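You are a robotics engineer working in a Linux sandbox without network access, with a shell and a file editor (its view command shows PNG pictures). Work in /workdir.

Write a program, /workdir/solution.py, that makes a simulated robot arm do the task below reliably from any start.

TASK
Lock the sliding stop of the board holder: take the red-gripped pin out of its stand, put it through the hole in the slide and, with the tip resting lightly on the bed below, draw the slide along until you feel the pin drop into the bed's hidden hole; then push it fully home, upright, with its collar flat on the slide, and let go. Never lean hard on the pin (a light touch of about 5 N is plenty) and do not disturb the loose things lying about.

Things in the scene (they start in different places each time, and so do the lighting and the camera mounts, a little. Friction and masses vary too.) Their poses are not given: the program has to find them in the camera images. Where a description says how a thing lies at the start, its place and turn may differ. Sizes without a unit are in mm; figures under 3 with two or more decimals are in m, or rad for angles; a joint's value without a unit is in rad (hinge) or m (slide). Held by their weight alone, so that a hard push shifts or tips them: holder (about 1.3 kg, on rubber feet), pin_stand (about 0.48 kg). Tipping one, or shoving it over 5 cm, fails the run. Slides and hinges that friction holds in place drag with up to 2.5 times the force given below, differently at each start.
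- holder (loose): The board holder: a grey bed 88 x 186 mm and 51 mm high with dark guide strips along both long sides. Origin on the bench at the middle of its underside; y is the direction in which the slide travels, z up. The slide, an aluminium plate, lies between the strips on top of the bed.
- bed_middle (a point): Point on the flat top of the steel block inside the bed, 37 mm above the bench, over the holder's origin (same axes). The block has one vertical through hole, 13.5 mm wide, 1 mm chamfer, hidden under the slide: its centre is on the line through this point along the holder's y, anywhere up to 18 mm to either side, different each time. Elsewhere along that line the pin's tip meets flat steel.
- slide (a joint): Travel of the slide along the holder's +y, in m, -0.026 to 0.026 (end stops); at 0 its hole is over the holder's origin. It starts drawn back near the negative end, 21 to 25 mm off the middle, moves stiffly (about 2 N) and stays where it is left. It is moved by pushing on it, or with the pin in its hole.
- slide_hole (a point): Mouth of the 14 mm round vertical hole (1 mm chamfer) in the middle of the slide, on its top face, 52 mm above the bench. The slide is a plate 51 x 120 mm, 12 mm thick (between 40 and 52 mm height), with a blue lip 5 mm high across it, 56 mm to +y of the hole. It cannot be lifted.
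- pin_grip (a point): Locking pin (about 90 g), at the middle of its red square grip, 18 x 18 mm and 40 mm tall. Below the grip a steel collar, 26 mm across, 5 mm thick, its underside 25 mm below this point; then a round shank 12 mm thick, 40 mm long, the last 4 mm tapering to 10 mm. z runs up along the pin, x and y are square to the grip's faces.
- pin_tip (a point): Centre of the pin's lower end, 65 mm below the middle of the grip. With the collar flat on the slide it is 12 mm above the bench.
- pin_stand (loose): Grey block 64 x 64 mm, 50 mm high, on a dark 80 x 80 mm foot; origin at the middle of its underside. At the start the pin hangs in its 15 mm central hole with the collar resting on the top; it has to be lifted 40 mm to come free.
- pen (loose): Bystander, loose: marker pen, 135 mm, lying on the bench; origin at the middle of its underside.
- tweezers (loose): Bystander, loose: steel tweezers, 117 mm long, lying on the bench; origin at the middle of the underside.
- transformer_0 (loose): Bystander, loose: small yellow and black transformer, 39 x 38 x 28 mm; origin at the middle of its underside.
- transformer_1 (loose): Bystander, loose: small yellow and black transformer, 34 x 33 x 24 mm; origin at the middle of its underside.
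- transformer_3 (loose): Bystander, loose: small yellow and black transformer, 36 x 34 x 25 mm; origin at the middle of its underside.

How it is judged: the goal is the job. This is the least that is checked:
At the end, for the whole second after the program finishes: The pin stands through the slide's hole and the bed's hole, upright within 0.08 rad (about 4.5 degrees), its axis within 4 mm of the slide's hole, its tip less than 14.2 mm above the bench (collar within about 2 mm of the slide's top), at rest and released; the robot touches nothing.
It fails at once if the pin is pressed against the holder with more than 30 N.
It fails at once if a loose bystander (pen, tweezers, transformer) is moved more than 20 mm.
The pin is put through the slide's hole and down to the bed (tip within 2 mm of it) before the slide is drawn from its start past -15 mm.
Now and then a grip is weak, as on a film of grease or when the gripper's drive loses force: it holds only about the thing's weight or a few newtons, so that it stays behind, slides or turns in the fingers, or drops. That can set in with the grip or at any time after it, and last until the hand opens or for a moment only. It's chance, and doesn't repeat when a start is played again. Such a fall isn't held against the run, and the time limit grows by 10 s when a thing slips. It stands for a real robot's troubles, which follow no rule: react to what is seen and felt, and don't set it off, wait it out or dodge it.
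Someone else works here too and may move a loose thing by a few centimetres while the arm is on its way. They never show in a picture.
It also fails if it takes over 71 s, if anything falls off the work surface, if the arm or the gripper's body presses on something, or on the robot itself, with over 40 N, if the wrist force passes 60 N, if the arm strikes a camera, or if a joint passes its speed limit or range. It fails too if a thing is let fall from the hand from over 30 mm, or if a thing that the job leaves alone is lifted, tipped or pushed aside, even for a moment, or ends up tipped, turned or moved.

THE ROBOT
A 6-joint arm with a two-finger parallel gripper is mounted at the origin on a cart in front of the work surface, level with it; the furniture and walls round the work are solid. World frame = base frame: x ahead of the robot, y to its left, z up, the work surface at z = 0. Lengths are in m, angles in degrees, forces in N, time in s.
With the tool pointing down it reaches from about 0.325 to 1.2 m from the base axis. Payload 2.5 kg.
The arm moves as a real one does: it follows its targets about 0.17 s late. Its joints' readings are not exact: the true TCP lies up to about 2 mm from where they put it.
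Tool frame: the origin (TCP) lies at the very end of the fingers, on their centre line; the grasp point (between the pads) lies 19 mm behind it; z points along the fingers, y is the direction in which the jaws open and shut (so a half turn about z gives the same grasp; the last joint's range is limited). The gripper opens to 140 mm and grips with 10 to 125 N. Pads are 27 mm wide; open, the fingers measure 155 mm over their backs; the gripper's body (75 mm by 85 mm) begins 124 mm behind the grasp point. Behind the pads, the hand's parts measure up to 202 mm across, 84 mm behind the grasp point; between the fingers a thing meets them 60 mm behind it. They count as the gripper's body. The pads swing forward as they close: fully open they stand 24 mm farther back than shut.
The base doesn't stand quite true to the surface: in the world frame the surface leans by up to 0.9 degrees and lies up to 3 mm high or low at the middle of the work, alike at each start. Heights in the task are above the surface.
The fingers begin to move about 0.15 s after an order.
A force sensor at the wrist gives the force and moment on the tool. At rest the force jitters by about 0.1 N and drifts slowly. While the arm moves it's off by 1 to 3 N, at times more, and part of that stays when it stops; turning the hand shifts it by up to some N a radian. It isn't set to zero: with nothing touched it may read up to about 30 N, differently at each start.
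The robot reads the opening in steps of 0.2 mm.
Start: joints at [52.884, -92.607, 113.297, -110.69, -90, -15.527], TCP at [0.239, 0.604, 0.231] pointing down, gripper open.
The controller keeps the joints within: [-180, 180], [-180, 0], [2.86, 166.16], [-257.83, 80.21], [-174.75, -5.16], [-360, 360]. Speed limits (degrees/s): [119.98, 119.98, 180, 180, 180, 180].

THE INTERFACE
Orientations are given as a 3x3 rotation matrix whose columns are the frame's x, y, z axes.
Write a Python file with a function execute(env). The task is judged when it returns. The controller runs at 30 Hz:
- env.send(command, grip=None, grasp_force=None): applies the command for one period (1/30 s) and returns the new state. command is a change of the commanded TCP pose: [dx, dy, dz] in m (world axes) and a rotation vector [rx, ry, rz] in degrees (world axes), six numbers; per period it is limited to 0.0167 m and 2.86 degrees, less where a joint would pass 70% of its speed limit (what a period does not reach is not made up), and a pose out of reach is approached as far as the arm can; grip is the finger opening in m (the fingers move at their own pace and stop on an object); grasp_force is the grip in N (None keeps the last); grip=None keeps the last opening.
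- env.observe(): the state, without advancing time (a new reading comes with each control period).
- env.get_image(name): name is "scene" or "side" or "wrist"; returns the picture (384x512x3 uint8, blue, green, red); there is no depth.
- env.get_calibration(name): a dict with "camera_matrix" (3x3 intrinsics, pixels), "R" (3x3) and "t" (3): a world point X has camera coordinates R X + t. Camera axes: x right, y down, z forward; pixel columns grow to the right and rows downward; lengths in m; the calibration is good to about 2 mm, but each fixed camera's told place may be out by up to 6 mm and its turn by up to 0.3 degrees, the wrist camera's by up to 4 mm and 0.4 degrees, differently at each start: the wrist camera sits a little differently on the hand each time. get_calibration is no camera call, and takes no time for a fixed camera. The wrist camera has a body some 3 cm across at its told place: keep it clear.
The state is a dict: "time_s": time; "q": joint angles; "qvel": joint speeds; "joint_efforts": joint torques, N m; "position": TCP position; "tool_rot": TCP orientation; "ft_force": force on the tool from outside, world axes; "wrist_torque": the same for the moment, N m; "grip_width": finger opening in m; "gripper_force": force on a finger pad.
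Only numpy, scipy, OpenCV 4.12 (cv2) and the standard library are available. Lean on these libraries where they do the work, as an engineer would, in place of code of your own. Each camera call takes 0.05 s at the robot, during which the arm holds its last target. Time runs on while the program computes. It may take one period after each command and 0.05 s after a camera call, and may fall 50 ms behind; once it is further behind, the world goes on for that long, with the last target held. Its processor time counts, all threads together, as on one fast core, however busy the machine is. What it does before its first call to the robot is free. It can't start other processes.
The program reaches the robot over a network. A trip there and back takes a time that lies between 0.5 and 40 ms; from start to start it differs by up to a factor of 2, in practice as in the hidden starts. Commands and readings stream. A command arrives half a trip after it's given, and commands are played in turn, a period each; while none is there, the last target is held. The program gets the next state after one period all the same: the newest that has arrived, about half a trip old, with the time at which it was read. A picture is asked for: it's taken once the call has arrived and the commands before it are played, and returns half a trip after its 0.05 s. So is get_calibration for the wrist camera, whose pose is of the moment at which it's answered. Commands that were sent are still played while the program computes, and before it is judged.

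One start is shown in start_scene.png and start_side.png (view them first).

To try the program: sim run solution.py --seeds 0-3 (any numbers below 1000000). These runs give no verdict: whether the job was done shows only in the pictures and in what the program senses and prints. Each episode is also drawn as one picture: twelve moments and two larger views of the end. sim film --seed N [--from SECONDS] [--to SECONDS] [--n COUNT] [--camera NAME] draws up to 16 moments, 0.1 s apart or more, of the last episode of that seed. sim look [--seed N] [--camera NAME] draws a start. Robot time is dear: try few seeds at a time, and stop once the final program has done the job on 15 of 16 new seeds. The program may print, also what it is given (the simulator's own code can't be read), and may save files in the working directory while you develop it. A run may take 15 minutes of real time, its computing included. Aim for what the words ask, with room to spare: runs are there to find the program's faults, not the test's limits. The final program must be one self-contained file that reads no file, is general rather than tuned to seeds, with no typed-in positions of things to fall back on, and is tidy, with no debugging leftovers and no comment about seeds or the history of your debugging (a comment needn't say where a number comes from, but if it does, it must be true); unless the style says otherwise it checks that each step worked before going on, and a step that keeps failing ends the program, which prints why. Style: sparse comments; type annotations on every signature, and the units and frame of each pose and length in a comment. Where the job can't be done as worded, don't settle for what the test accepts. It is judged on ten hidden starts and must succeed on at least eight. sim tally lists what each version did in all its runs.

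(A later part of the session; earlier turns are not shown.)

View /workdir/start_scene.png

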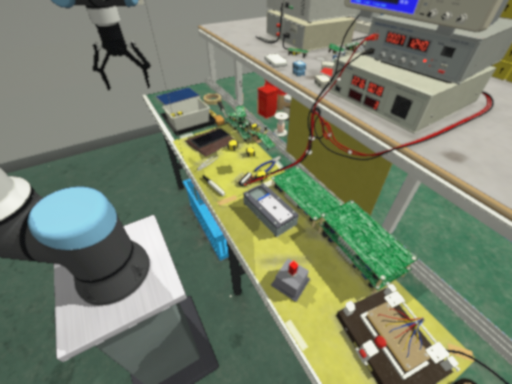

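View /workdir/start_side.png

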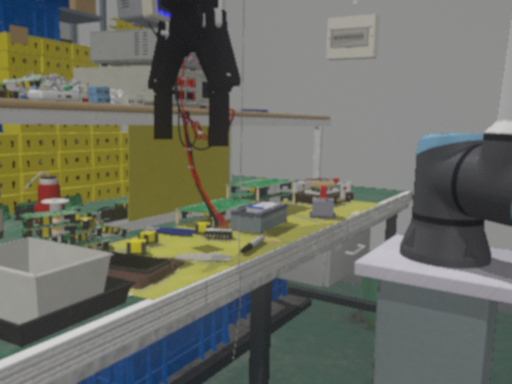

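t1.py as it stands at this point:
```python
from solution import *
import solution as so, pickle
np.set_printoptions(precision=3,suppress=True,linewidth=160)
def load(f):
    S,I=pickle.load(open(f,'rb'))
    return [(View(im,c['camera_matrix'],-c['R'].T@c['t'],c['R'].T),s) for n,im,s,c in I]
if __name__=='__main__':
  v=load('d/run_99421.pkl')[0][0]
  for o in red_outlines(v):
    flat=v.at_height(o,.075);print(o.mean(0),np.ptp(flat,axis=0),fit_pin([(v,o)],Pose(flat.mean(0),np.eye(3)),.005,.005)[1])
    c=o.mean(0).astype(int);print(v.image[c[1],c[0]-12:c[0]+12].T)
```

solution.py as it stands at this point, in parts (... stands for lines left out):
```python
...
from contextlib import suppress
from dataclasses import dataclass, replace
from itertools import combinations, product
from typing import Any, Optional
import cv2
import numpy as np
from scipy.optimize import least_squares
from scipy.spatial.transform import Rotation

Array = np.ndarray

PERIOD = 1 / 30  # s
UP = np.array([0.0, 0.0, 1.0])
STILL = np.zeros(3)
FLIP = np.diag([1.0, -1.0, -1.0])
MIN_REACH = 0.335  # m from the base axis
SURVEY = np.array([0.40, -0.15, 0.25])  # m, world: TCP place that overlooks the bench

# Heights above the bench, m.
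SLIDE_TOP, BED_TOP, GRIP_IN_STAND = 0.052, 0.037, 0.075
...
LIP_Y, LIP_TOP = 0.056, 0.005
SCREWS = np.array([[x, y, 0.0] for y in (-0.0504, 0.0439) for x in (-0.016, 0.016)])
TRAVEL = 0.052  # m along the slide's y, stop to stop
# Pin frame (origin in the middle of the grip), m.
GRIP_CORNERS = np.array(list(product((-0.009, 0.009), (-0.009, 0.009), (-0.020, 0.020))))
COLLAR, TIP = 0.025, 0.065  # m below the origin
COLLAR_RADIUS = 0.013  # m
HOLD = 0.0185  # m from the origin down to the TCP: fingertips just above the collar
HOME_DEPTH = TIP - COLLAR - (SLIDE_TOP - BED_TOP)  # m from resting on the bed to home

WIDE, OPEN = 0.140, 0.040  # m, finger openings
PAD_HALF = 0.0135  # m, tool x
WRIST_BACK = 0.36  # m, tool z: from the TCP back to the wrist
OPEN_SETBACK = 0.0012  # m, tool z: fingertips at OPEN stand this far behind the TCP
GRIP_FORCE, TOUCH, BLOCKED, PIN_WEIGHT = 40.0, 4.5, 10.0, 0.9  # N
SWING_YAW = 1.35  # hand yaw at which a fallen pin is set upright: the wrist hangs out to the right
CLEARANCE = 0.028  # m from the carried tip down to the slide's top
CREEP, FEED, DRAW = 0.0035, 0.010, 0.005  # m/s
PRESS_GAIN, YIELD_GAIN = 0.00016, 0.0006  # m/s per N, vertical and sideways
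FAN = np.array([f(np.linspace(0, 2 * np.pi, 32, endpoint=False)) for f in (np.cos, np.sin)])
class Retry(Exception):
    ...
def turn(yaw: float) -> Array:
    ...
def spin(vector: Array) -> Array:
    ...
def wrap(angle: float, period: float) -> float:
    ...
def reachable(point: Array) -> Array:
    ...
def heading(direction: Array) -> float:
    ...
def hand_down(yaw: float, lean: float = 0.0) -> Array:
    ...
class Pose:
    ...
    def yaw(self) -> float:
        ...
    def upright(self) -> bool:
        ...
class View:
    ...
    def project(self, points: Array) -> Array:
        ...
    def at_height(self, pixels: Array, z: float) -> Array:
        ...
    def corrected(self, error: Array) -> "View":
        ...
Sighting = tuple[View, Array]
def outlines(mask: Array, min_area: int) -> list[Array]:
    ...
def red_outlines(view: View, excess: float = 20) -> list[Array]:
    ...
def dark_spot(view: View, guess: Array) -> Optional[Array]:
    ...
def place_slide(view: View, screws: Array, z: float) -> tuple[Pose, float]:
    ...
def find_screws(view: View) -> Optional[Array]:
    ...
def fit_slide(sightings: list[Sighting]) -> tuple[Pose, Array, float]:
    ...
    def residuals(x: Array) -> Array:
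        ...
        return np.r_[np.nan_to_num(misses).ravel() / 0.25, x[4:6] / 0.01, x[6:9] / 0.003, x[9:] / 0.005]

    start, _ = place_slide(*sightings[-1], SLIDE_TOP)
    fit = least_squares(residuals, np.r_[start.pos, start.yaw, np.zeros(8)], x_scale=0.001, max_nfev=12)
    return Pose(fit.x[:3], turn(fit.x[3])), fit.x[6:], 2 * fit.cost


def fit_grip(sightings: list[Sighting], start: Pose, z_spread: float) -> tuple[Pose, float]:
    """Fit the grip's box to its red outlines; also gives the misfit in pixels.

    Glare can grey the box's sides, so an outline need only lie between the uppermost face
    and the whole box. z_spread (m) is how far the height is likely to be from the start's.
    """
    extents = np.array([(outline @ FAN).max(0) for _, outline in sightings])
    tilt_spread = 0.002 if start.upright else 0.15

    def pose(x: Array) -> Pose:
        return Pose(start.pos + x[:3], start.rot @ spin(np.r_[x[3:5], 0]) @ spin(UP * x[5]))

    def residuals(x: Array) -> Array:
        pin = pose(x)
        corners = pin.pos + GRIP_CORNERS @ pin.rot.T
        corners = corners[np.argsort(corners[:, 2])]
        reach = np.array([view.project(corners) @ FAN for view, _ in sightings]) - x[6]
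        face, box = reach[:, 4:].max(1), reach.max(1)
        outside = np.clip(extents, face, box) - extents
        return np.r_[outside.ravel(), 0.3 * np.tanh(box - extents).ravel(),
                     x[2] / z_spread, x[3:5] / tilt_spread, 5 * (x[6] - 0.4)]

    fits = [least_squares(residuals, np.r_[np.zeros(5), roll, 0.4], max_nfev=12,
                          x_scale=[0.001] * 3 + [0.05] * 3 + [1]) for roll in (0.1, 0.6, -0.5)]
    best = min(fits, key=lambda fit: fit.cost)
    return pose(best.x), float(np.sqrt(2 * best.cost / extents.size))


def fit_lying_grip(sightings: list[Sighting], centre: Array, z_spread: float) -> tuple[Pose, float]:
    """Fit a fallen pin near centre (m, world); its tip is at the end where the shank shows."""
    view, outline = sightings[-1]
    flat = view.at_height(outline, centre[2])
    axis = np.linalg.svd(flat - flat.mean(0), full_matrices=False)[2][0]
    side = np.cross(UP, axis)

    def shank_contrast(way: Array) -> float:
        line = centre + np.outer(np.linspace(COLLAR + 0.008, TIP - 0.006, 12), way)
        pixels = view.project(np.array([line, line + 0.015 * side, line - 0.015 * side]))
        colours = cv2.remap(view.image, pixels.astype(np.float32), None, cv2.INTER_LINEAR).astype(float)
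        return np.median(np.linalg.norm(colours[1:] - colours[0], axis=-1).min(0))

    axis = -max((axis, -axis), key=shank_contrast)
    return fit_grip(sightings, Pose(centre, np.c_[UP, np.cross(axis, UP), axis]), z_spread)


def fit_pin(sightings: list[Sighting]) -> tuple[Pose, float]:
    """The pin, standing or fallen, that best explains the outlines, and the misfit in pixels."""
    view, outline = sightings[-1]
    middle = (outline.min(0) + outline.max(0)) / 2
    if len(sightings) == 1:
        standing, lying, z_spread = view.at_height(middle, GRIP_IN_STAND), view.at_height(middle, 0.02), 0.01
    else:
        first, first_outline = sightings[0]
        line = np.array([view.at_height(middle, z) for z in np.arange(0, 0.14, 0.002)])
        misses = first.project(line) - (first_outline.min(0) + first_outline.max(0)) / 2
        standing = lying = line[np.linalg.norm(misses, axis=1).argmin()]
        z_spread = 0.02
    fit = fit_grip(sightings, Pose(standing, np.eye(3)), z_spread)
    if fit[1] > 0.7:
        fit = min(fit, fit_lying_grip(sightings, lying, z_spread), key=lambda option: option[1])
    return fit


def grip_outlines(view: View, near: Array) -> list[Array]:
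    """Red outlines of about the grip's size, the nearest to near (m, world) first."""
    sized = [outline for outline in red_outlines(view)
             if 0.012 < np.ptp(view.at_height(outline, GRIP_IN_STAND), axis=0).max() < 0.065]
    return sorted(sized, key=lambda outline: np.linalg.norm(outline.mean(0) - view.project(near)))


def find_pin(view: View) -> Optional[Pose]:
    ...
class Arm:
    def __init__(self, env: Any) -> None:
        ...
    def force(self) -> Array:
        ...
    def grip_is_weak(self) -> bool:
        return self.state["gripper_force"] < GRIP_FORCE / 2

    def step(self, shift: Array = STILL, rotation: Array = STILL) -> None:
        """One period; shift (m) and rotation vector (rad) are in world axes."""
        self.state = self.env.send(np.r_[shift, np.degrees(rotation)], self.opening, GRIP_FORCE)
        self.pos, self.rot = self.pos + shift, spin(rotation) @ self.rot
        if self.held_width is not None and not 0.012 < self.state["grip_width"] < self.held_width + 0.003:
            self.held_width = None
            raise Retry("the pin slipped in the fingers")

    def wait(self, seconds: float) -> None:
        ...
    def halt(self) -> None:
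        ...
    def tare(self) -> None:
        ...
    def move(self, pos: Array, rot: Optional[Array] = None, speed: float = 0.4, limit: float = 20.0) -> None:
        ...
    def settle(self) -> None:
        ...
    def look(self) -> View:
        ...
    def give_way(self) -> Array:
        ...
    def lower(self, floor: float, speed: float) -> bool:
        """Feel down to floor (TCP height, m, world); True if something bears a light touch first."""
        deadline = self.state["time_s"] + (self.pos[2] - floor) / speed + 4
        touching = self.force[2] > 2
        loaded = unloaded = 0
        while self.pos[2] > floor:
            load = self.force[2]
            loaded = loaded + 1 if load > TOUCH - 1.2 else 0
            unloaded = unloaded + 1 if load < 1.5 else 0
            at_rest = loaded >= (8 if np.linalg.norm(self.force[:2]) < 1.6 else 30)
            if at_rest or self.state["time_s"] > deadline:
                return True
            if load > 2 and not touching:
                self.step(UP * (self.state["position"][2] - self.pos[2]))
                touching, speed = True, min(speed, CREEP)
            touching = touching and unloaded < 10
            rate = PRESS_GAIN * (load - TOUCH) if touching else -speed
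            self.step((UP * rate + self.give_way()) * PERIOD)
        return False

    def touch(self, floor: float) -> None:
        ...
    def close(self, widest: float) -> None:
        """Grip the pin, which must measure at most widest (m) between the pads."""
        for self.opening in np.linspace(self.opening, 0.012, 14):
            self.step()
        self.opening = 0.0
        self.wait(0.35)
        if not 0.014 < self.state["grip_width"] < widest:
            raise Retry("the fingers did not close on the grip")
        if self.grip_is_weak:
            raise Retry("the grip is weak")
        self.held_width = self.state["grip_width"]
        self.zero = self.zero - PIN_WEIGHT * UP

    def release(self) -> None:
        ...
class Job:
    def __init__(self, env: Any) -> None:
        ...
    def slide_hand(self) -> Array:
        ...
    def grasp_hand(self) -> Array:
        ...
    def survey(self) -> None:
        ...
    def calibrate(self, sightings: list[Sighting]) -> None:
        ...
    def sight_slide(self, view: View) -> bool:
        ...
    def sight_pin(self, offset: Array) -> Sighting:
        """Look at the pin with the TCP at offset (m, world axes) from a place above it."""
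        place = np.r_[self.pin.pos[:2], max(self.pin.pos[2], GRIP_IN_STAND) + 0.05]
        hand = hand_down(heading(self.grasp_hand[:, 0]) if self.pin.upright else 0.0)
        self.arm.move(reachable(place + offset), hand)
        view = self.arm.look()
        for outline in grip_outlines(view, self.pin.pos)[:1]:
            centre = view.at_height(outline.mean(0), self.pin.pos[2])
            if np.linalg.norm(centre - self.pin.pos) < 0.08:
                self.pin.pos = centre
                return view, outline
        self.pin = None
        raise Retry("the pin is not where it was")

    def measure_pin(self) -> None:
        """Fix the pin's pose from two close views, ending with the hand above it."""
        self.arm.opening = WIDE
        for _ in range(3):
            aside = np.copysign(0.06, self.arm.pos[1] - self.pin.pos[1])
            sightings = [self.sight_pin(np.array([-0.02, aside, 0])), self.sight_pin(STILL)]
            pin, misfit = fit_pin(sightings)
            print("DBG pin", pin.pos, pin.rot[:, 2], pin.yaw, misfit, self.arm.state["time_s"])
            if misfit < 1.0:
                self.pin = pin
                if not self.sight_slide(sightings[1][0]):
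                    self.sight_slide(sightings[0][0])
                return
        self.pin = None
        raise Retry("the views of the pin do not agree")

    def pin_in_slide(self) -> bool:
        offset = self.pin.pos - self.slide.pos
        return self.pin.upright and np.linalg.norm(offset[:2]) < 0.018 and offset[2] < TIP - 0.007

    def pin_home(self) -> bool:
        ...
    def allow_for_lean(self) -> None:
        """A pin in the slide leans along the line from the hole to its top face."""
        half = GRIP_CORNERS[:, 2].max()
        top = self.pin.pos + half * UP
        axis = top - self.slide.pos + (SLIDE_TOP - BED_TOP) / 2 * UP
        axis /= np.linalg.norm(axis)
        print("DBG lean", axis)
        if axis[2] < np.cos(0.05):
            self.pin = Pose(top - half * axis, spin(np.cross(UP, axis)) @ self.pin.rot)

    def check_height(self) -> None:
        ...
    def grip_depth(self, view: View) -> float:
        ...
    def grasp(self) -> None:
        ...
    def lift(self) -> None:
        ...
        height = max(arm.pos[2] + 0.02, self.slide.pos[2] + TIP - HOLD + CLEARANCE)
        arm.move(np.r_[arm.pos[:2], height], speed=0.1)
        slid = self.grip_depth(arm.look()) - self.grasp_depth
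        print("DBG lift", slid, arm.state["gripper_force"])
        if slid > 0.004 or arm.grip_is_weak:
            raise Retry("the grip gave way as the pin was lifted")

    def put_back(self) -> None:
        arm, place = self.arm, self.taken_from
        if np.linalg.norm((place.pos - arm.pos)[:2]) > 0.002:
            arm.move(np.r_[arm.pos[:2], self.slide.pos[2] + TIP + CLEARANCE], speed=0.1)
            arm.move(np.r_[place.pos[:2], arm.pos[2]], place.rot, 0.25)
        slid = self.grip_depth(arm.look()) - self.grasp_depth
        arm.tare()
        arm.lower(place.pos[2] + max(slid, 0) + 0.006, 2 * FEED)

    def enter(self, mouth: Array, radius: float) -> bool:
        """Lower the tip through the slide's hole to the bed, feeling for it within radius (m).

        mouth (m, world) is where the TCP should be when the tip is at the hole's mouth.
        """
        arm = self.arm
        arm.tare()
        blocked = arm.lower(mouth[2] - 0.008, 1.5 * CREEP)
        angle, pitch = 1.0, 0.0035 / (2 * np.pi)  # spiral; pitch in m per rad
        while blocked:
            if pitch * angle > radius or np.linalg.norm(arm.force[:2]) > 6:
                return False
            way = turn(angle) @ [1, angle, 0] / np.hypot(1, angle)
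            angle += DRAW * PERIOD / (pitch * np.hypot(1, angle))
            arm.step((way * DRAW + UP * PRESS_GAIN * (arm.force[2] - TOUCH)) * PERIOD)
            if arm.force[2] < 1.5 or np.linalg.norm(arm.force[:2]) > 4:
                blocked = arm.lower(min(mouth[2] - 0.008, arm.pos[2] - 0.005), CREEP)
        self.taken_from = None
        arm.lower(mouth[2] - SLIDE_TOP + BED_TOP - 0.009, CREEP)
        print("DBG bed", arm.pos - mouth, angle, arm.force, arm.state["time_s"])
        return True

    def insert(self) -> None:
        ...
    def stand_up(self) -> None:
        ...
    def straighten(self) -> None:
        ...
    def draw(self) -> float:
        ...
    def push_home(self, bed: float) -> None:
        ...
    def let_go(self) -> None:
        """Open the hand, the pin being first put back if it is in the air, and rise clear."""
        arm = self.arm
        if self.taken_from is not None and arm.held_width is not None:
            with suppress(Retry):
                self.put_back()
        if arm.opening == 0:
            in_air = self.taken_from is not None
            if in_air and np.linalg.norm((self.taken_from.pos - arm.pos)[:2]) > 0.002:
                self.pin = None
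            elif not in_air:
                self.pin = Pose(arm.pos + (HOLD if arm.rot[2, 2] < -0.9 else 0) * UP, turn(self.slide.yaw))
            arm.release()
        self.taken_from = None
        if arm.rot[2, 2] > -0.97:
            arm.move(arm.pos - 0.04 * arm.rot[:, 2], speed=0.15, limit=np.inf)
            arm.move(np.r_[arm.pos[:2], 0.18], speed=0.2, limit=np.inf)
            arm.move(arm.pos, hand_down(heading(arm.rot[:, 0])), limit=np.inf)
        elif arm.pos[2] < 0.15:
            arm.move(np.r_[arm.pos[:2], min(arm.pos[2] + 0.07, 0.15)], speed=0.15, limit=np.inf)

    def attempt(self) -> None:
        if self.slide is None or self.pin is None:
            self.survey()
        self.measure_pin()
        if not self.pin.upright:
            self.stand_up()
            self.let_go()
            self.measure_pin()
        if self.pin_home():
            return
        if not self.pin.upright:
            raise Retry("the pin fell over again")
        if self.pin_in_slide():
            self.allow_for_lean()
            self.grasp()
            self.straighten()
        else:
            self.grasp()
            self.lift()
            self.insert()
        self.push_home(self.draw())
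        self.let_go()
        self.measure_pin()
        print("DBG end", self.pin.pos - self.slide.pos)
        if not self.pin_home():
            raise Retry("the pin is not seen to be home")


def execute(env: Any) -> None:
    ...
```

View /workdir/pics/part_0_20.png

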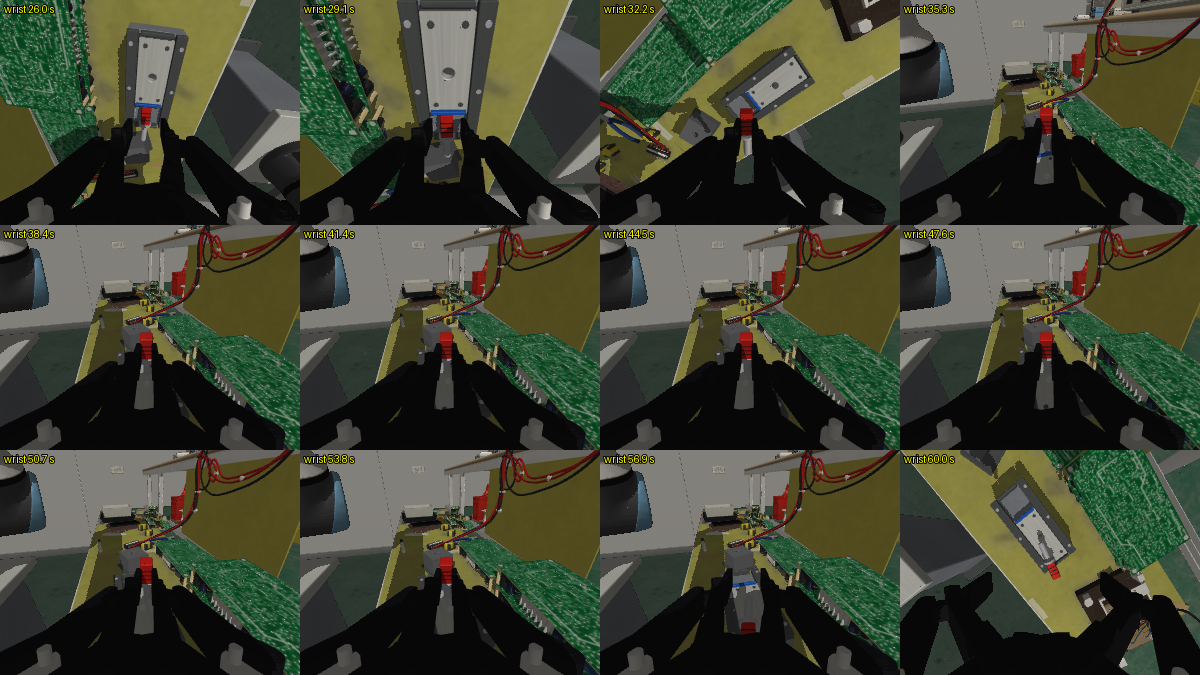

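```bash
cd /workdir; python3 - <<'E'
s=open('solution.py').read()
def sub(a,b):
    global s
    assert s.count(a)==1,(a,s.count(a)); s=s.replace(a,b)
def block(a,b,new):
    global s
    i=s.index(a);j=s.index(b,i) if b else len(s); s=s[:i]+new+s[j:]
sub("start: Pose, z_spread: float) -> tuple[Pose, float]:\n    \"\"\"Fit the grip's","start: Pose, z_spread: float, tilt_spread: float) -> tuple[Pose, float]:\n    \"\"\"Fit the grip's")
sub("and the whole box. z_spread (m) is how far the height is likely to be from the start's.","and the whole box. The spreads (m, rad) say how far height and tilt may be from the start's.")
sub("    tilt_spread = 0.002 if start.upright else 0.15\n","")
sub("axis]), z_spread)","axis]), z_spread, 0.15)")
block("    fit = fit_grip(sightings, Pose(standing","def grip_outlines",'''    fit = fit_grip(sightings, Pose(standing, np.eye(3)), z_spread, 0.002)
    if fit[1] > 0.7:
        leaning = fit_grip(sightings, fit[0], z_spread, 0.15)
        fit = min(fit, leaning, fit_lying_grip(sightings, lying, z_spread), key=lambda option: option[1])
    return fit


''')
sub("GRIP_FORCE / 2","0.75 * GRIP_FORCE")
sub("loaded = unloaded = 0","pressed = loaded = unloaded = 0")
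sub('''            loaded = loaded + 1 if load > TOUCH - 1.2 else 0
''','''            pressed = pressed + 1 if load > TOUCH - 1.2 and np.linalg.norm(self.force[:2]) < 1.6 else 0
            loaded = loaded + 1 if load > 1.8 else 0
''')
sub('''            at_rest = loaded >= (8 if np.linalg.norm(self.force[:2]) < 1.6 else 30)
            if at_rest or self.state["time_s"] > deadline:''','''            if pressed >= 8 or loaded >= 40 or self.state["time_s"] > deadline:''')
sub("top = self.pin.pos + half * UP","top = self.pin.pos + half * self.pin.rot[:, 2]")
sub('''        if axis[2] < np.cos(0.05):
            self.pin = Pose(top - half * axis, spin(np.cross(UP, axis)) @ self.pin.rot)
''','''        axis = axis if axis[2] < np.cos(0.05) else UP
        self.pin = Pose(top - half * axis, spin(np.cross(self.pin.rot[:, 2], axis)) @ self.pin.rot)
''')
sub("np.linalg.norm(offset[:2]) < 0.018","np.linalg.norm(offset[:2]) < 0.022")
block("    def put_back","    def enter",'''    def put_back(self) -> None:
        """Return the held pin to just above where it was taken from."""
        arm, place = self.arm, self.taken_from
        if np.linalg.norm((place.pos - arm.pos)[:2]) > 0.002:
            arm.move(np.r_[arm.pos[:2], self.slide.pos[2] + TIP + 2 * CLEARANCE], speed=0.15)
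            arm.move(np.r_[place.pos[:2], arm.pos[2]], place.rot)
        slid = max(self.grip_depth(arm.look()) - self.grasp_depth, 0) if self.pin.upright else 0
        seat = place.pos[2] + slid  # m, world: TCP height
        arm.move(np.r_[place.pos[:2], min(arm.pos[2], seat + TIP - COLLAR + 0.004)], speed=0.1, limit=8)
        arm.tare()
        if not arm.lower(seat + TIP - COLLAR - 0.006, FEED):
            arm.move(np.r_[arm.pos[:2], seat + 0.004], speed=0.05, limit=8)

''')
sub('''        self.pin = None

        high''','''        self.taken_from = Pose(arm.pos, hand)

        high''')
block("        if arm.opening == 0:\n            in_air","        self.taken_from = None\n        if arm.rot",'''        if arm.opening == 0:
            if arm.state["grip_width"] > EMPTY:
                self.pin = Pose(arm.pos + (HOLD if arm.rot[2, 2] < -0.97 else 0) * UP, turn(self.slide.yaw))
            elif np.linalg.norm((self.pin.pos - arm.pos)[:2]) > 0.02:
                self.pin = None
            arm.release()
''')
sub("WIDE, OPEN = 0.140, 0.040","WIDE, OPEN, EMPTY = 0.140, 0.040, 0.012")
sub("not 0.012 < self.state","not EMPTY < self.state"); sub("np.linspace(self.opening, 0.012, 14)","np.linspace(self.opening, EMPTY, 14)"); sub("not 0.014 < self.state","not EMPTY < self.state")
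sub('''        self.let_go()
        self.measure_pin()
        print("DBG end"''','''        self.let_go()
        if self.arm.state["time_s"] > LAST_LOOK:
            print("The collar was felt to seat; there is no time to look at it as well.")
            return
        self.measure_pin()
        print("DBG end"''')
sub("UP = np.array","LAST_LOOK = 65.0  # s: latest start of the closing check\nUP = np.array")
open('solution.py','w').write(s)
E
cat > t6.py <<'E'
from t1 import *
L=load('d/run_10884.pkl');V=[v for v,s in L];sl,err,_=fit_slide([(v,find_screws(v)) for v in V[:3]]);V=[v.corrected(err) for v in V]
for i in (10,12,14):
    pin,m=fit_pin([(v,grip_outlines(v,sl.pos+.05*UP)[0]) for v in V[i:i+2]]);a=pin.pos+.02*pin.rot[:,2]-sl.pos+.0075*UP
    print(pin.pos-sl.pos,pin.rot[:,2],m,a/np.linalg.norm(a))
E
python3 t6.py; cat solution.py wrap.py hook_drop.py > dev.py; sim run dev.py --seeds 21-23 | grep -v "DBG \(cal\|rise\)"
```

```text
[0.003 0.013 0.047] [0.079 0.208 0.975] 0.31821520048003854 [0.067 0.224 0.972]
[0.004 0.012 0.048] [0.097 0.21  0.973] 0.4459210966846087 [0.076 0.217 0.973]
[0.003 0.013 0.046] [0.081 0.214 0.973] 0.30497480478042327 [0.065 0.227 0.972]
seed 21: ran (49.75 s, 0.19 s of it while the program computed)
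  peaks (forces smoothed over 0.04 s; joint_speed as a share of its limit): {'wrist_N': 8.6, 'joint_speed': 0.55}
  printed:
    DBG survey [ 0.4665 -0.2042  0.0745] [-0.  0.  1.] 0.22521000524807427
    DBG pin [ 0.4639 -0.2031  0.0756] [0. 0. 1.] 0.015895095586816687 0.3237033659867813 9.8667
    At 15.1 s: the grip is weak.
    DBG pin [ 0.4643 -0.2028  0.0765] [ 0. -0.  1.] 0.022682245489046307 0.37462148274406887 18.475
    DBG lift -0.0004520914940442655 38.86979341506958
    DBG slid -0.001384166058448849
    DBG bed [-0.      0.     -0.0157] 1.0 [-0.7269 -0.0036  4.0461] 32.325
    DBG drop 0.03650000000000005 [-0.2006 -2.1237  0.4455] 39.8583
    DBG home 0.00017113840874746072 [-0.9311 -0.1856  4.3893] 44.925
    DBG pin [0.4332 0.0268 0.075 ] [ 0.0001 -0.      1.    ] -0.2707647524157415 0.36032230092200274 48.2917
    DBG end [-0.0002  0.0014  0.0214]
    The slide is locked after 48.3 s.
    log d/run_10884.pkl
seed 22: ran (71.68 s, 0.23 s of it while the program computed)
  peaks (forces smoothed over 0.04 s; joint_speed as a share of its limit): {'wrist_N': 7.28, 'joint_speed': 0.55}
  printed:
    DBG survey [ 0.4564 -0.0142  0.0738] [-0. -0.  1.] 0.2458724415927742
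    DBG pin [ 0.4571 -0.0128  0.0714] [ 0. -0.  1.] 0.1187077933303903 0.28063824638515267 9.6083
    DBG lift -0.0005636137658609208 38.8688188791275
    At 17.6 s: the pin slipped in the fingers.
    DBG survey [ 0.4441 -0.2149  0.0321] [ 0.4997 -0.8587 -0.1136] 0.402593742545346
    DBG pin [ 0.4451 -0.21    0.0641] [ 0.4836 -0.8719 -0.0766] -0.643342979905251 0.34653630812041214 22.0833
    DBG grounded [ 0.     -0.     -0.0001] 0.5235987755982988 -1.064391347706211 [-50.1843 -83.0944 122.1668 -99.5176 -84.6223   9.3872]
    DBG swung [ -70.8296  -79.4169  118.8706  -68.8916  -61.6086 -164.9706] 0.015114 33.5417
    DBG bed [-0.0015 -0.0062 -0.0178] 10.799362686175773 [0.0802 0.4815 4.1257] 49.675
    DBG pin [ 0.4349 -0.2069  0.1026] [ 0. -0.  1.] -0.22392175741682832 0.4745828361486337 55.475
    DBG lean [-0.0189 -0.0023  0.9998]
    DBG drop 0.013333333333333284 [ 0.1904 -2.3646  1.4248] 64.0083
    DBG home 0.00036378149643746804 [-0.6797  0.5016  4.2032] 69.075
    The collar was felt to seat; there is no time to look at it as well.
    The slide is locked after 70.4 s.
    log d/run_6373.pkl
seed 23: ran (70.76 s, 0.19 s of it while the program computed)
  peaks (forces smoothed over 0.04 s; joint_speed as a share of its limit): {'wrist_N': 8.49, 'joint_speed': 0.61}; upsets: ['holder was moved 27 mm at 4.0 s']
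  printed:
    DBG survey [ 0.5113 -0.1611  0.0764] [0. 0. 1.] 0.22646170124897208
    DBG pin [ 0.5121 -0.16    0.0787] [ 0.0001 -0.      1.    ] -0.5910108310404986 0.3000120958040103 10.8667
    DBG lift 0.00025854583534154485 38.90066206455231
    At 19.8 s: the pin slipped in the fingers.
    DBG survey [ 0.4343 -0.1856  0.0155] [-0.3196 -0.9475 -0.0013] 0.22792497982941726
    DBG pin [ 0.4348 -0.1857  0.0107] [-0.3141 -0.9435 -0.1059] -2.023911409152315 0.28970467367400426 24.4417
    DBG grounded [ 0.    -0.     0.001] 0.5235987755982988 -1.892171986771849 [ -62.7447  -89.8066  138.6932 -116.9175  -69.0366   41.5547]
    DBG swung [ -60.9296  -91.4865  134.1589  -73.4109  -52.5283 -160.1051] 0.015801 37.6917
    DBG bed [-0.0001 -0.003  -0.0162] 4.821088257652074 [-0.3961 -0.2183  4.2937] 48.0917
    DBG pin [ 0.4485 -0.0024  0.0997] [ 0. -0.  1.] -0.20007311356057725 0.28948747445904316 54.3333
    DBG lean [-0.0236  0.0054  0.9997]
    DBG drop 0.015166666666666639 [-0.4347 -1.7123  1.1961] 63.0833
    DBG home 0.00013758586305732262 [-1.052   0.0353  4.3719] 68.15
    The collar was felt to seat; there is no time to look at it as well.
    The slide is locked after 69.5 s.
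    log d/run_8769.pkl
seed 21 drawn, picture: /workdir/pics/film_28_21.png
seed 22 drawn, picture: /workdir/pics/film_28_22.png
seed 23 drawn, picture: /workdir/pics/film_28_23.png
3 run
```

View /workdir/pics/film_28_23.png

```bash
cd /workdir; cp solution.py v3_dbg.py; grep -v 'print("DBG' v3_dbg.py > solution.py; sed -n '1,60p;250,720p' solution.py
```

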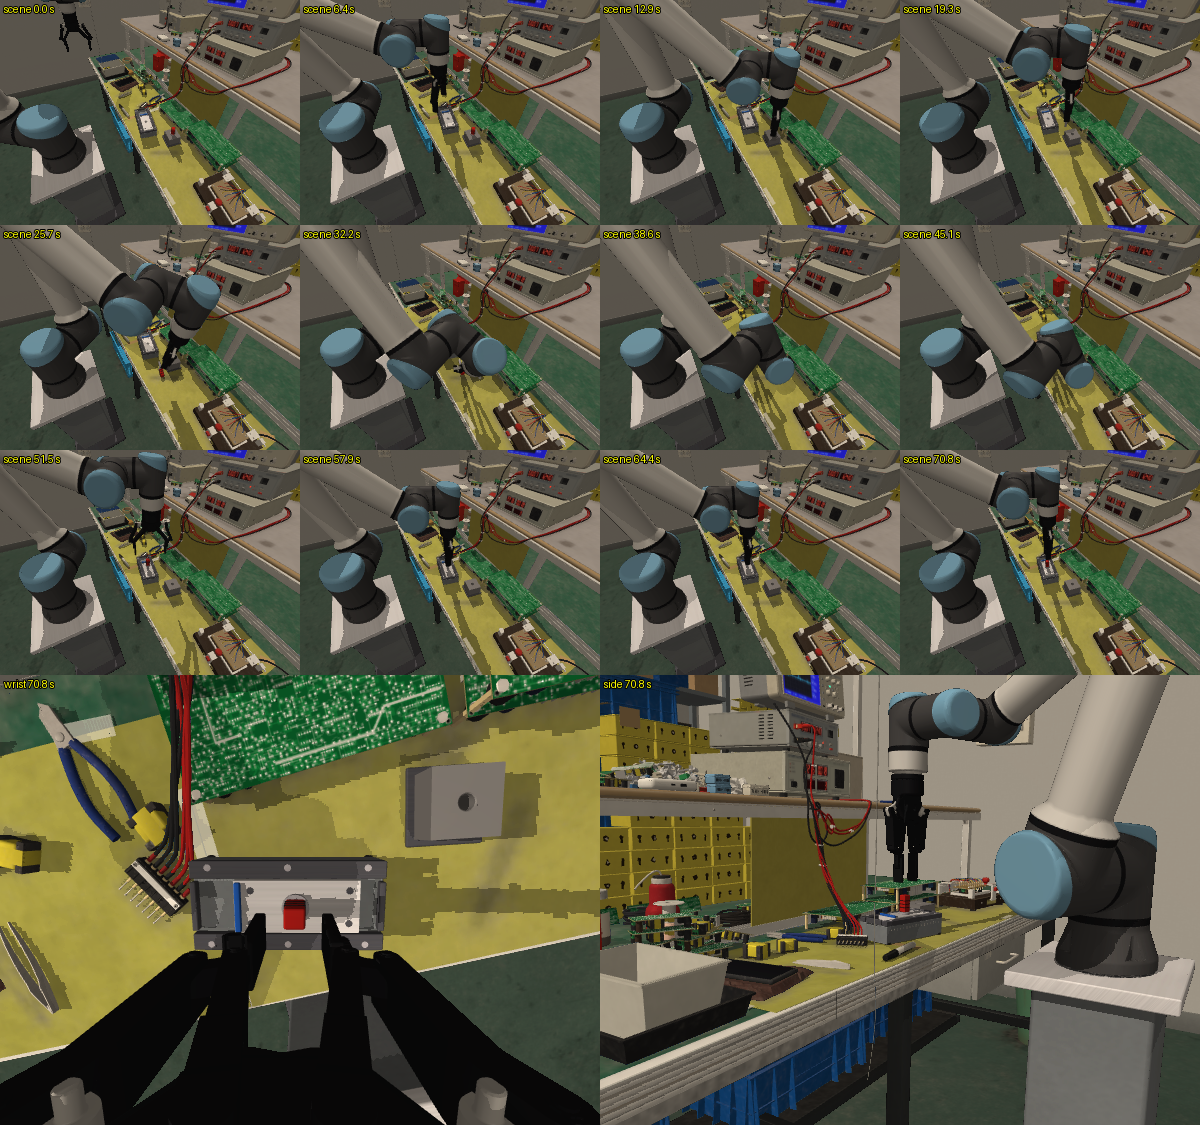

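```text
"""Lock the board holder's slide with the red-gripped pin.

Lengths are in m, angles in rad, forces in N and times in s. Positions and
rotations are in the world frame unless a comment names another.
"""
from contextlib import suppress
from dataclasses import dataclass, replace
from itertools import combinations, product
from typing import Any, Optional

import cv2
import numpy as np
from scipy.optimize import least_squares
from scipy.spatial.transform import Rotation

Array = np.ndarray

PERIOD = 1 / 30  # s
LAST_LOOK = 65.0  # s: latest start of the closing check
UP = np.array([0.0, 0.0, 1.0])
STILL = np.zeros(3)
FLIP = np.diag([1.0, -1.0, -1.0])
MIN_REACH = 0.335  # m from the base axis
SURVEY = np.array([0.40, -0.15, 0.25])  # m, world: TCP place that overlooks the bench

# Heights above the bench, m.
SLIDE_TOP, BED_TOP, GRIP_IN_STAND = 0.052, 0.037, 0.075
# Slide frame (origin at the hole's mouth), m.
LIP_Y, LIP_TOP = 0.056, 0.005
SCREWS = np.array([[x, y, 0.0] for y in (-0.0504, 0.0439) for x in (-0.016, 0.016)])
TRAVEL = 0.052  # m along the slide's y, stop to stop
# Pin frame (origin in the middle of the grip), m.
GRIP_CORNERS = np.array(list(product((-0.009, 0.009), (-0.009, 0.009), (-0.020, 0.020))))
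COLLAR, TIP = 0.025, 0.065  # m below the origin
COLLAR_RADIUS = 0.013  # m
HOLD = 0.0185  # m from the origin down to the TCP: fingertips just above the collar
HOME_DEPTH = TIP - COLLAR - (SLIDE_TOP - BED_TOP)  # m from resting on the bed to home

WIDE, OPEN, EMPTY = 0.140, 0.040, 0.012  # m, finger openings
PAD_HALF = 0.0135  # m, tool x
WRIST_BACK = 0.36  # m, tool z: from the TCP back to the wrist
OPEN_SETBACK = 0.0012  # m, tool z: fingertips at OPEN stand this far behind the TCP
GRIP_FORCE, TOUCH, BLOCKED, PIN_WEIGHT = 40.0, 4.5, 10.0, 0.9  # N
SWING_YAW = 1.35  # hand yaw at which a fallen pin is set upright: the wrist hangs out to the right
CLEARANCE = 0.028  # m from the carried tip down to the slide's top
CREEP, FEED, DRAW = 0.0035, 0.010, 0.005  # m/s
PRESS_GAIN, YIELD_GAIN = 0.00016, 0.0006  # m/s per N, vertical and sideways

FAN = np.array([f(np.linspace(0, 2 * np.pi, 32, endpoint=False)) for f in (np.cos, np.sin)])


class Retry(Exception):
    """A step did not work; the job is taken up again from what the camera shows."""


def turn(yaw: float) -> Array:
    return Rotation.from_euler("z", yaw).as_matrix()


def spin(vector: Array) -> Array:
        misses = first.project(line) - (first_outline.min(0) + first_outline.max(0)) / 2
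        standing = lying = line[np.linalg.norm(misses, axis=1).argmin()]
        z_spread = 0.02
    fit = fit_grip(sightings, Pose(standing, np.eye(3)), z_spread, 0.002)
    if fit[1] > 0.7:
        leaning = fit_grip(sightings, fit[0], z_spread, 0.15)
        fit = min(fit, leaning, fit_lying_grip(sightings, lying, z_spread), key=lambda option: option[1])
    return fit


def grip_outlines(view: View, near: Array) -> list[Array]:
    """Red outlines of about the grip's size, the nearest to near (m, world) first."""
    sized = [outline for outline in red_outlines(view)
             if 0.012 < np.ptp(view.at_height(outline, GRIP_IN_STAND), axis=0).max() < 0.065]
    return sorted(sized, key=lambda outline: np.linalg.norm(outline.mean(0) - view.project(near)))


def find_pin(view: View) -> Optional[Pose]:
    for outline in grip_outlines(view, SURVEY * [1, 1, 0]):
        pin, misfit = fit_pin([(view, outline)])
        if misfit < 1.0:
            return pin
    return None


class Arm:
    def __init__(self, env: Any) -> None:
        self.env = env
        self.state = env.observe()
        self.pos = np.array(self.state["position"])  # m, world: commanded TCP
        self.rot = np.array(self.state["tool_rot"])
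        self.zero = np.array(self.state["ft_force"])
        self.mount_error = np.zeros(6)  # m and rad, camera frame
        self.camera_in_hand = self.rot.T @ env.get_calibration("wrist")["R"].T  # camera axes, tool frame
        self.opening = WIDE  # m
        self.held_width: Optional[float] = None  # m

    @property
    def force(self) -> Array:
        return self.state["ft_force"] - self.zero

    @property
    def grip_is_weak(self) -> bool:
        return self.state["gripper_force"] < 0.75 * GRIP_FORCE

    def step(self, shift: Array = STILL, rotation: Array = STILL) -> None:
        """One period; shift (m) and rotation vector (rad) are in world axes."""
        self.state = self.env.send(np.r_[shift, np.degrees(rotation)], self.opening, GRIP_FORCE)
        self.pos, self.rot = self.pos + shift, spin(rotation) @ self.rot
        if self.held_width is not None and not EMPTY < self.state["grip_width"] < self.held_width + 0.003:
            self.held_width = None
            raise Retry("the pin slipped in the fingers")

    def wait(self, seconds: float) -> None:
        for _ in range(round(seconds / PERIOD)):
            self.step()

    def halt(self) -> None:
        """Take back the part of the command that the arm has not yet followed."""
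        self.step(self.state["position"] - self.pos)

    def tare(self) -> None:
        self.wait(0.2)
        readings = []
        for _ in range(5):
            self.step()
            readings.append(self.state["ft_force"])
        self.zero = np.mean(readings, axis=0)

    def move(self, pos: Array, rot: Optional[Array] = None, speed: float = 0.4, limit: float = 20.0) -> None:
        """Go straight to pos (m, world) at up to speed (m/s); stop if the force changes by limit (N)."""
        shift = pos - self.pos
        rotation = STILL if rot is None else Rotation.from_matrix(rot @ self.rot.T).as_rotvec()
        length, angle = np.linalg.norm(shift), np.linalg.norm(rotation)
        seconds = max(np.pi / 2 * length / speed, 1.15 * angle, 2 * np.sqrt(length), 0.2)
        before = self.force
        for share in np.diff(-np.cos(np.linspace(0, np.pi, int(seconds / PERIOD) + 2)) / 2):
            self.step(shift * share, rotation * share)
            if np.linalg.norm(self.force - before) > limit:
                self.halt()
                raise Retry("the hand met something on its way")

    def settle(self) -> None:
        """Wait for the arm, and make up any of the way that its speed limits cut short."""
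        self.wait(0.45)
        for _ in range(10):
            if np.linalg.norm(self.state["position"] - self.pos) < 0.0003:
                break
            self.step()
        twist = Rotation.from_matrix(self.state["tool_rot"] @ self.rot.T).magnitude()
        if np.linalg.norm(self.state["position"] - self.pos) > 0.0015 or twist > 0.01:
            pos, rot = self.pos, self.rot
            self.pos, self.rot = self.state["position"], self.state["tool_rot"]
            self.move(pos, rot, 0.1)
            self.wait(0.5)

    def look(self) -> View:
        self.settle()
        image = self.env.get_image("wrist")
        told = self.env.get_calibration("wrist")
        view = View(image, told["camera_matrix"], -told["R"].T @ told["t"], told["R"].T)
        return view.corrected(self.mount_error)

    def give_way(self) -> Array:
        """Level velocity (m/s, world) that relieves a sideways force."""
        side = self.force * [1, 1, 0]
        size = max(np.linalg.norm(side), 1e-6)
        return side / size * min(YIELD_GAIN * max(size - 0.8, 0), 0.004)

    def lower(self, floor: float, speed: float) -> bool:
        """Feel down to floor (TCP height, m, world); True if something bears a light touch first."""
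        deadline = self.state["time_s"] + (self.pos[2] - floor) / speed + 4
        touching = self.force[2] > 2
        pressed = loaded = unloaded = 0
        while self.pos[2] > floor:
            load = self.force[2]
            pressed = pressed + 1 if load > TOUCH - 1.2 and np.linalg.norm(self.force[:2]) < 1.6 else 0
            loaded = loaded + 1 if load > 1.8 else 0
            unloaded = unloaded + 1 if load < 1.5 else 0
            if pressed >= 8 or loaded >= 40 or self.state["time_s"] > deadline:
                return True
            if load > 2 and not touching:
                self.step(UP * (self.state["position"][2] - self.pos[2]))
                touching, speed = True, min(speed, CREEP)
            touching = touching and unloaded < 10
            rate = PRESS_GAIN * (load - TOUCH) if touching else -speed
            self.step((UP * rate + self.give_way()) * PERIOD)
        return False

    def touch(self, floor: float) -> None:
        """Go down until the open fingers meet something, which must be above floor (m, world)."""
        self.tare()
        while self.force[2] < 1.5:
            if self.pos[2] < floor:
                raise Retry("nothing is under the fingers")
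            self.step(-UP * 0.005 * PERIOD)
        self.halt()

    def close(self, widest: float) -> None:
        """Grip the pin, which must measure at most widest (m) between the pads."""
        for self.opening in np.linspace(self.opening, EMPTY, 14):
            self.step()
        self.opening = 0.0
        self.wait(0.35)
        if not EMPTY < self.state["grip_width"] < widest:
            raise Retry("the fingers did not close on the grip")
        if self.grip_is_weak:
            raise Retry("the grip is weak")
        self.held_width = self.state["grip_width"]
        self.zero = self.zero - PIN_WEIGHT * UP

    def release(self) -> None:
        self.held_width = None
        for self.opening in np.linspace(self.state["grip_width"], OPEN, 8):
            self.step()
        self.wait(0.3)


class Job:
    def __init__(self, env: Any) -> None:
        self.arm = Arm(env)
        self.slide: Optional[Pose] = None  # the mouth of the slide's hole
        self.pin: Optional[Pose] = None  # the middle of the grip, where last known
        self.taken_from: Optional[Pose] = None  # the TCP at the grasp, while the pin is in the air
        self.height_checked = False
        self.grasp_depth = 0.0  # m, tool z: see grip_depth

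    @property
    def slide_hand(self) -> Array:
        """Hand rotation that lines the jaws up with the slide's travel."""
        return hand_down(wrap(self.slide.yaw, np.pi))

    @property
    def grasp_hand(self) -> Array:
        """Hand rotation square to the grip's faces and nearest to slide_hand."""
        options = [self.pin.rot @ turn(k * np.pi / 2) @ FLIP for k in range(4)]
        return max(options, key=lambda rot: rot[:, 0] @ self.slide_hand[:, 0])

    def survey(self) -> None:
        """Find what is not yet known from high above the bench."""
        self.arm.opening = WIDE
        for offset in (0.0, 0.08, -0.08):
            self.arm.move(SURVEY + [0, offset, 0], FLIP)
            view = self.arm.look()
            self.pin, screws = find_pin(view), find_screws(view)
            if self.pin is not None and self.slide is None and screws is not None:
                self.calibrate([(view, screws)])
            elif self.slide is not None:
                self.sight_slide(view)
            if self.pin is not None and self.slide is not None:
                return
        raise Retry("the pin is not in sight" if self.pin is None else "the slide is not in sight")

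    def calibrate(self, sightings: list[Sighting]) -> None:
        """Fix the slide's pose and the camera's true mounting from views with the hand turned."""
        slide, _ = place_slide(*sightings[0], SLIDE_TOP)
        for swing in (0.7, -0.7, 0.0, 0.7, -0.7, 0.0):
            hand = hand_down(wrap(slide.yaw, np.pi) + swing)
            self.arm.move(reachable(slide.pos + 0.08 * UP - 0.05 * hand[:, 0]), hand)
            view = self.arm.look()
            screws = find_screws(view)
            if screws is None:
                continue
            sightings.append((view, screws))
            slide, error, chi_square = fit_slide(sightings)
            while chi_square > 12 * len(sightings) and len(sightings) > 1:
                sightings.pop(0)  # the holder has been moved since that view
                slide, error, chi_square = fit_slide(sightings)
            if len(sightings) >= 3:
                self.slide, self.arm.mount_error = slide, error
                return
        raise Retry("the views of the slide do not agree")

    def sight_slide(self, view: View) -> bool:
        screws = find_screws(view)
        if screws is not None:
            self.slide, _ = place_slide(view, screws, self.slide.pos[2])
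        return screws is not None

    def sight_pin(self, offset: Array) -> Sighting:
        """Look at the pin with the TCP at offset (m, world axes) from a place above it."""
        place = np.r_[self.pin.pos[:2], max(self.pin.pos[2], GRIP_IN_STAND) + 0.05]
        hand = hand_down(heading(self.grasp_hand[:, 0]) if self.pin.upright else 0.0)
        self.arm.move(reachable(place + offset), hand)
        view = self.arm.look()
        for outline in grip_outlines(view, self.pin.pos)[:1]:
            centre = view.at_height(outline.mean(0), self.pin.pos[2])
            if np.linalg.norm(centre - self.pin.pos) < 0.08:
                self.pin.pos = centre
                return view, outline
        self.pin = None
        raise Retry("the pin is not where it was")

    def measure_pin(self) -> None:
        """Fix the pin's pose from two close views, ending with the hand above it."""
        self.arm.opening = WIDE
        for _ in range(3):
            aside = np.copysign(0.06, self.arm.pos[1] - self.pin.pos[1])
            sightings = [self.sight_pin(np.array([-0.02, aside, 0])), self.sight_pin(STILL)]
            pin, misfit = fit_pin(sightings)
            if misfit < 1.0:
                self.pin = pin
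                if not self.sight_slide(sightings[1][0]):
                    self.sight_slide(sightings[0][0])
                return
        self.pin = None
        raise Retry("the views of the pin do not agree")

    def pin_in_slide(self) -> bool:
        offset = self.pin.pos - self.slide.pos
        return self.pin.upright and np.linalg.norm(offset[:2]) < 0.022 and offset[2] < TIP - 0.007

    def pin_home(self) -> bool:
        offset = self.pin.pos - self.slide.pos
        return self.pin.upright and np.linalg.norm(offset[:2]) < 0.0045 and offset[2] < COLLAR + 0.003

    def allow_for_lean(self) -> None:
        """A pin in the slide leans along the line from the hole to its top face."""
        half = GRIP_CORNERS[:, 2].max()
        top = self.pin.pos + half * self.pin.rot[:, 2]
        axis = top - self.slide.pos + (SLIDE_TOP - BED_TOP) / 2 * UP
        axis /= np.linalg.norm(axis)
        axis = axis if axis[2] < np.cos(0.05) else UP
        self.pin = Pose(top - half * axis, spin(np.cross(self.pin.rot[:, 2], axis)) @ self.pin.rot)

    def check_height(self) -> None:
        """Touch the stand's top beside the pin to correct the heights the camera gives."""
        arm = self.arm
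        expected = self.pin.pos[2] - COLLAR - OPEN_SETBACK  # m, world: TCP height
        arm.move(np.r_[self.pin.pos[:2], expected + 0.009], speed=0.1, limit=8)
        arm.touch(expected - 0.009)
        rise = UP * (arm.pos[2] - expected)
        arm.mount_error[:3] += arm.camera_in_hand.T @ arm.rot.T @ rise
        self.pin.pos, self.slide.pos = self.pin.pos + rise, self.slide.pos + rise
        self.height_checked = True

    def grip_depth(self, view: View) -> float:
        """Distance (m, tool z) from the camera to the held grip's top, from its far edge."""
        arm = self.arm
        middle = view.project(arm.pos + 0.01 * UP)
        held = [o for o in red_outlines(view, 55) if cv2.pointPolygonTest(np.float32(o), middle, True) > -15]
        if not held:
            arm.held_width = None
            raise Retry("the pin is not in the hand")
        rays = (view.at_height(max(held, key=len), 0.0) - view.pos) @ arm.rot
        far_face = GRIP_CORNERS[:, 0].min() - (view.pos - arm.pos) @ arm.rot[:, 0]
        return far_face / (rays[:, 0] / rays[:, 2]).min()

    def grasp(self) -> None:
        arm, axis = self.arm, self.pin.rot[:, 2]
        arm.opening = OPEN
        arm.move(self.pin.pos + 0.035 * axis, self.grasp_hand)
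        arm.wait(0.35)
        if not self.height_checked:
            self.check_height()
        arm.move(self.pin.pos - HOLD * axis, speed=0.06, limit=15)
        arm.tare()
        arm.close(0.021)
        self.grasp_depth = self.grip_depth(arm.look())

    def lift(self) -> None:
        arm = self.arm
        self.taken_from = Pose(arm.pos, arm.rot)
        height = max(arm.pos[2] + 0.02, self.slide.pos[2] + TIP - HOLD + CLEARANCE)
        arm.move(np.r_[arm.pos[:2], height], speed=0.1)
        slid = self.grip_depth(arm.look()) - self.grasp_depth
        if slid > 0.004 or arm.grip_is_weak:
            raise Retry("the grip gave way as the pin was lifted")

    def put_back(self) -> None:
        """Return the held pin to just above where it was taken from."""
        arm, place = self.arm, self.taken_from
        if np.linalg.norm((place.pos - arm.pos)[:2]) > 0.002:
            arm.move(np.r_[arm.pos[:2], self.slide.pos[2] + TIP + 2 * CLEARANCE], speed=0.15)
            arm.move(np.r_[place.pos[:2], arm.pos[2]], place.rot)
        slid = max(self.grip_depth(arm.look()) - self.grasp_depth, 0) if self.pin.upright else 0
        seat = place.pos[2] + slid  # m, world: TCP height
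        arm.move(np.r_[place.pos[:2], min(arm.pos[2], seat + TIP - COLLAR + 0.004)], speed=0.1, limit=8)
        arm.tare()
        if not arm.lower(seat + TIP - COLLAR - 0.006, FEED):
            arm.move(np.r_[arm.pos[:2], seat + 0.004], speed=0.05, limit=8)

    def enter(self, mouth: Array, radius: float) -> bool:
        """Lower the tip through the slide's hole to the bed, feeling for it within radius (m).

        mouth (m, world) is where the TCP should be when the tip is at the hole's mouth.
        """
        arm = self.arm
        arm.tare()
        blocked = arm.lower(mouth[2] - 0.008, 1.5 * CREEP)
        angle, pitch = 1.0, 0.0035 / (2 * np.pi)  # spiral; pitch in m per rad
        while blocked:
            if pitch * angle > radius or np.linalg.norm(arm.force[:2]) > 6:
                return False
            way = turn(angle) @ [1, angle, 0] / np.hypot(1, angle)
            angle += DRAW * PERIOD / (pitch * np.hypot(1, angle))
            arm.step((way * DRAW + UP * PRESS_GAIN * (arm.force[2] - TOUCH)) * PERIOD)
            if arm.force[2] < 1.5 or np.linalg.norm(arm.force[:2]) > 4:
                blocked = arm.lower(min(mouth[2] - 0.008, arm.pos[2] - 0.005), CREEP)
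        self.taken_from = None
        arm.lower(mouth[2] - SLIDE_TOP + BED_TOP - 0.009, CREEP)
        return True

    def insert(self) -> None:
        """Carry the pin to the slide, look at both once more and put it through the hole."""
        arm = self.arm
        for _ in range(3):
            hand = self.slide_hand
            above = self.slide.pos + (TIP - HOLD + CLEARANCE) * UP - 0.02 * hand[:, 0]
            arm.move(np.r_[above[:2], max(above[2], arm.pos[2])], hand, 0.3, 12)
            view = arm.look()
            slid = self.grip_depth(view) - self.grasp_depth
            if not self.sight_slide(view):
                arm.move(reachable(above + 0.02 * UP - 0.05 * hand[:, 0]))
                if not self.sight_slide(arm.look()):
                    raise Retry("the slide is not in sight")
            mouth = self.slide.pos + (TIP - HOLD + slid) * UP
            arm.move(np.r_[mouth[:2], max(arm.pos[2] - 0.01, mouth[2] + 0.008)], self.slide_hand, 0.1, 8)
            arm.move(mouth + 0.004 * UP, speed=0.05, limit=8)
            if self.enter(mouth, 0.004):
                if slid > 0.006:
                    raise Retry("the pin slid while it was carried")
                return
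            arm.move(arm.pos + CLEARANCE * UP, speed=0.1)
        raise Retry("the pin does not go into the slide's hole")

    def stand_up(self) -> None:
        """Pick up the fallen pin with the hand leaning, swing it upright and leave it in the slide."""
        arm, pin = self.arm, self.pin
        yaw, axis = heading(pin.rot[:, 2]), pin.rot[:, 2]
        lean = next((lean for lean in np.radians([30, 25, 20, 15]) if MIN_REACH < np.linalg.norm(
            (pin.pos + WRIST_BACK * np.sin(lean) * axis)[:2])), np.radians(10))
        hand = hand_down(yaw, lean)
        rest = COLLAR_RADIUS + (COLLAR - 0.0025) * axis[2]  # m from the support up to the grip's middle
        corner = PAD_HALF * np.sin(lean) - OPEN_SETBACK  # m from the pads' lowest corner up to the TCP
        grounded = pin.pos - 0.002 * axis + (corner - rest) * UP  # m, world: TCP, fingers on the support
        arm.opening = OPEN
        arm.move(grounded - 0.09 * hand[:, 2], hand)
        arm.settle()
        arm.move(grounded + 0.025 * UP, speed=0.1, limit=8)
        arm.move(grounded + 0.006 * UP, speed=0.04, limit=8)
        arm.touch(grounded[2] - 0.008)
        tip = pin.pos + (arm.pos[2] - grounded[2]) * UP - TIP * axis
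        arm.move(arm.pos + 0.003 * UP)
        arm.close(0.028)
        tip = (tip - arm.pos) @ hand  # m, tool frame
        self.taken_from = Pose(arm.pos, hand)

        high = self.slide.pos[2] + TIP + 2 * CLEARANCE
        arm.move(np.r_[arm.pos[:2], high], speed=0.2)
        swung = hand_down(SWING_YAW, lean - np.pi / 2 + np.arcsin(axis[2]))
        mouth = self.slide.pos - swung @ tip
        arm.move(np.r_[(arm.pos + mouth)[:2] / 2, high], hand_down((yaw + SWING_YAW) / 2))
        arm.move(mouth + 1.5 * CLEARANCE * UP, swung)
        arm.settle()
        arm.move(mouth + 0.006 * UP, speed=0.06, limit=8)
        if not self.enter(mouth, 0.009):
            raise Retry("the raised pin does not go into the slide's hole")

    def straighten(self) -> None:
        """Stand the pin, grasped while in the slide's hole, upright and just off the bed."""
        height = max(self.arm.pos[2], self.slide.pos[2] + BED_TOP - SLIDE_TOP + TIP - HOLD - 0.003)
        self.arm.move(np.r_[self.slide.pos[:2], height + 0.002], self.slide_hand, 0.02, 15)

    def draw(self) -> float:
        """Draw the slide until the pin drops; gives the TCP height (m, world) it had on the bed."""
        arm, along = self.arm, self.slide.rot[:, 1]
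        across = np.cross(along, UP)
        bed = self.slide.pos[2] + BED_TOP - SLIDE_TOP + TIP - HOLD
        if not arm.lower(bed - 0.009, CREEP):
            return bed
        bed = arm.pos[2]
        for way in (along, -along, along):
            start = arm.pos
            while arm.force @ way > -BLOCKED and (arm.pos - start) @ way < TRAVEL + 0.003:
                if arm.force[2] < 1.5:
                    arm.move(arm.pos + 0.0008 * way)
                    if not arm.lower(bed - 0.005, CREEP):
                        return bed
                press = UP * PRESS_GAIN * (arm.force[2] - TOUCH)
                arm.step((way * DRAW + press + across * (arm.give_way() @ across)) * PERIOD)
                bed += 0.1 * (arm.pos[2] - bed)
            arm.move(arm.pos - 0.002 * way)
            if way is not along and (arm.pos - start) @ way < 0.01:
                raise Retry("the slide is held fast")
        raise Retry("the bed's hole was not felt")

    def push_home(self, bed: float) -> None:
        """Push until the collar bears; bed is the TCP height (m, world) with the tip on the bed."""
        arm, home = self.arm, bed - HOME_DEPTH
        floor = min(home - 0.005, self.slide.pos[2] - 0.002)
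        stopped = arm.lower(home + 0.003, FEED) or arm.lower(floor, CREEP)
        if not stopped or arm.pos[2] > home + 0.002:
            raise Retry("the collar did not come to rest on the slide")

    def let_go(self) -> None:
        """Open the hand, the pin being first put back if it is in the air, and rise clear."""
        arm = self.arm
        if self.taken_from is not None and arm.held_width is not None:
            with suppress(Retry):
                self.put_back()
        if arm.opening == 0:
            if arm.state["grip_width"] > EMPTY:
                self.pin = Pose(arm.pos + (HOLD if arm.rot[2, 2] < -0.97 else 0) * UP, turn(self.slide.yaw))
            elif np.linalg.norm((self.pin.pos - arm.pos)[:2]) > 0.02:
                self.pin = None
            arm.release()
        self.taken_from = None
        if arm.rot[2, 2] > -0.97:
            arm.move(arm.pos - 0.04 * arm.rot[:, 2], speed=0.15, limit=np.inf)
            arm.move(np.r_[arm.pos[:2], 0.18], speed=0.2, limit=np.inf)
            arm.move(arm.pos, hand_down(heading(arm.rot[:, 0])), limit=np.inf)
        elif arm.pos[2] < 0.15:
            arm.move(np.r_[arm.pos[:2], min(arm.pos[2] + 0.07, 0.15)], speed=0.15, limit=np.inf)

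    def attempt(self) -> None:
        if self.slide is None or self.pin is None:
            self.survey()
        self.measure_pin()
        if not self.pin.upright:
            self.stand_up()
            self.let_go()
            self.measure_pin()
        if self.pin_home():
            return
        if not self.pin.upright:
            raise Retry("the pin fell over again")
        if self.pin_in_slide():
            self.allow_for_lean()
            self.grasp()
            self.straighten()
```

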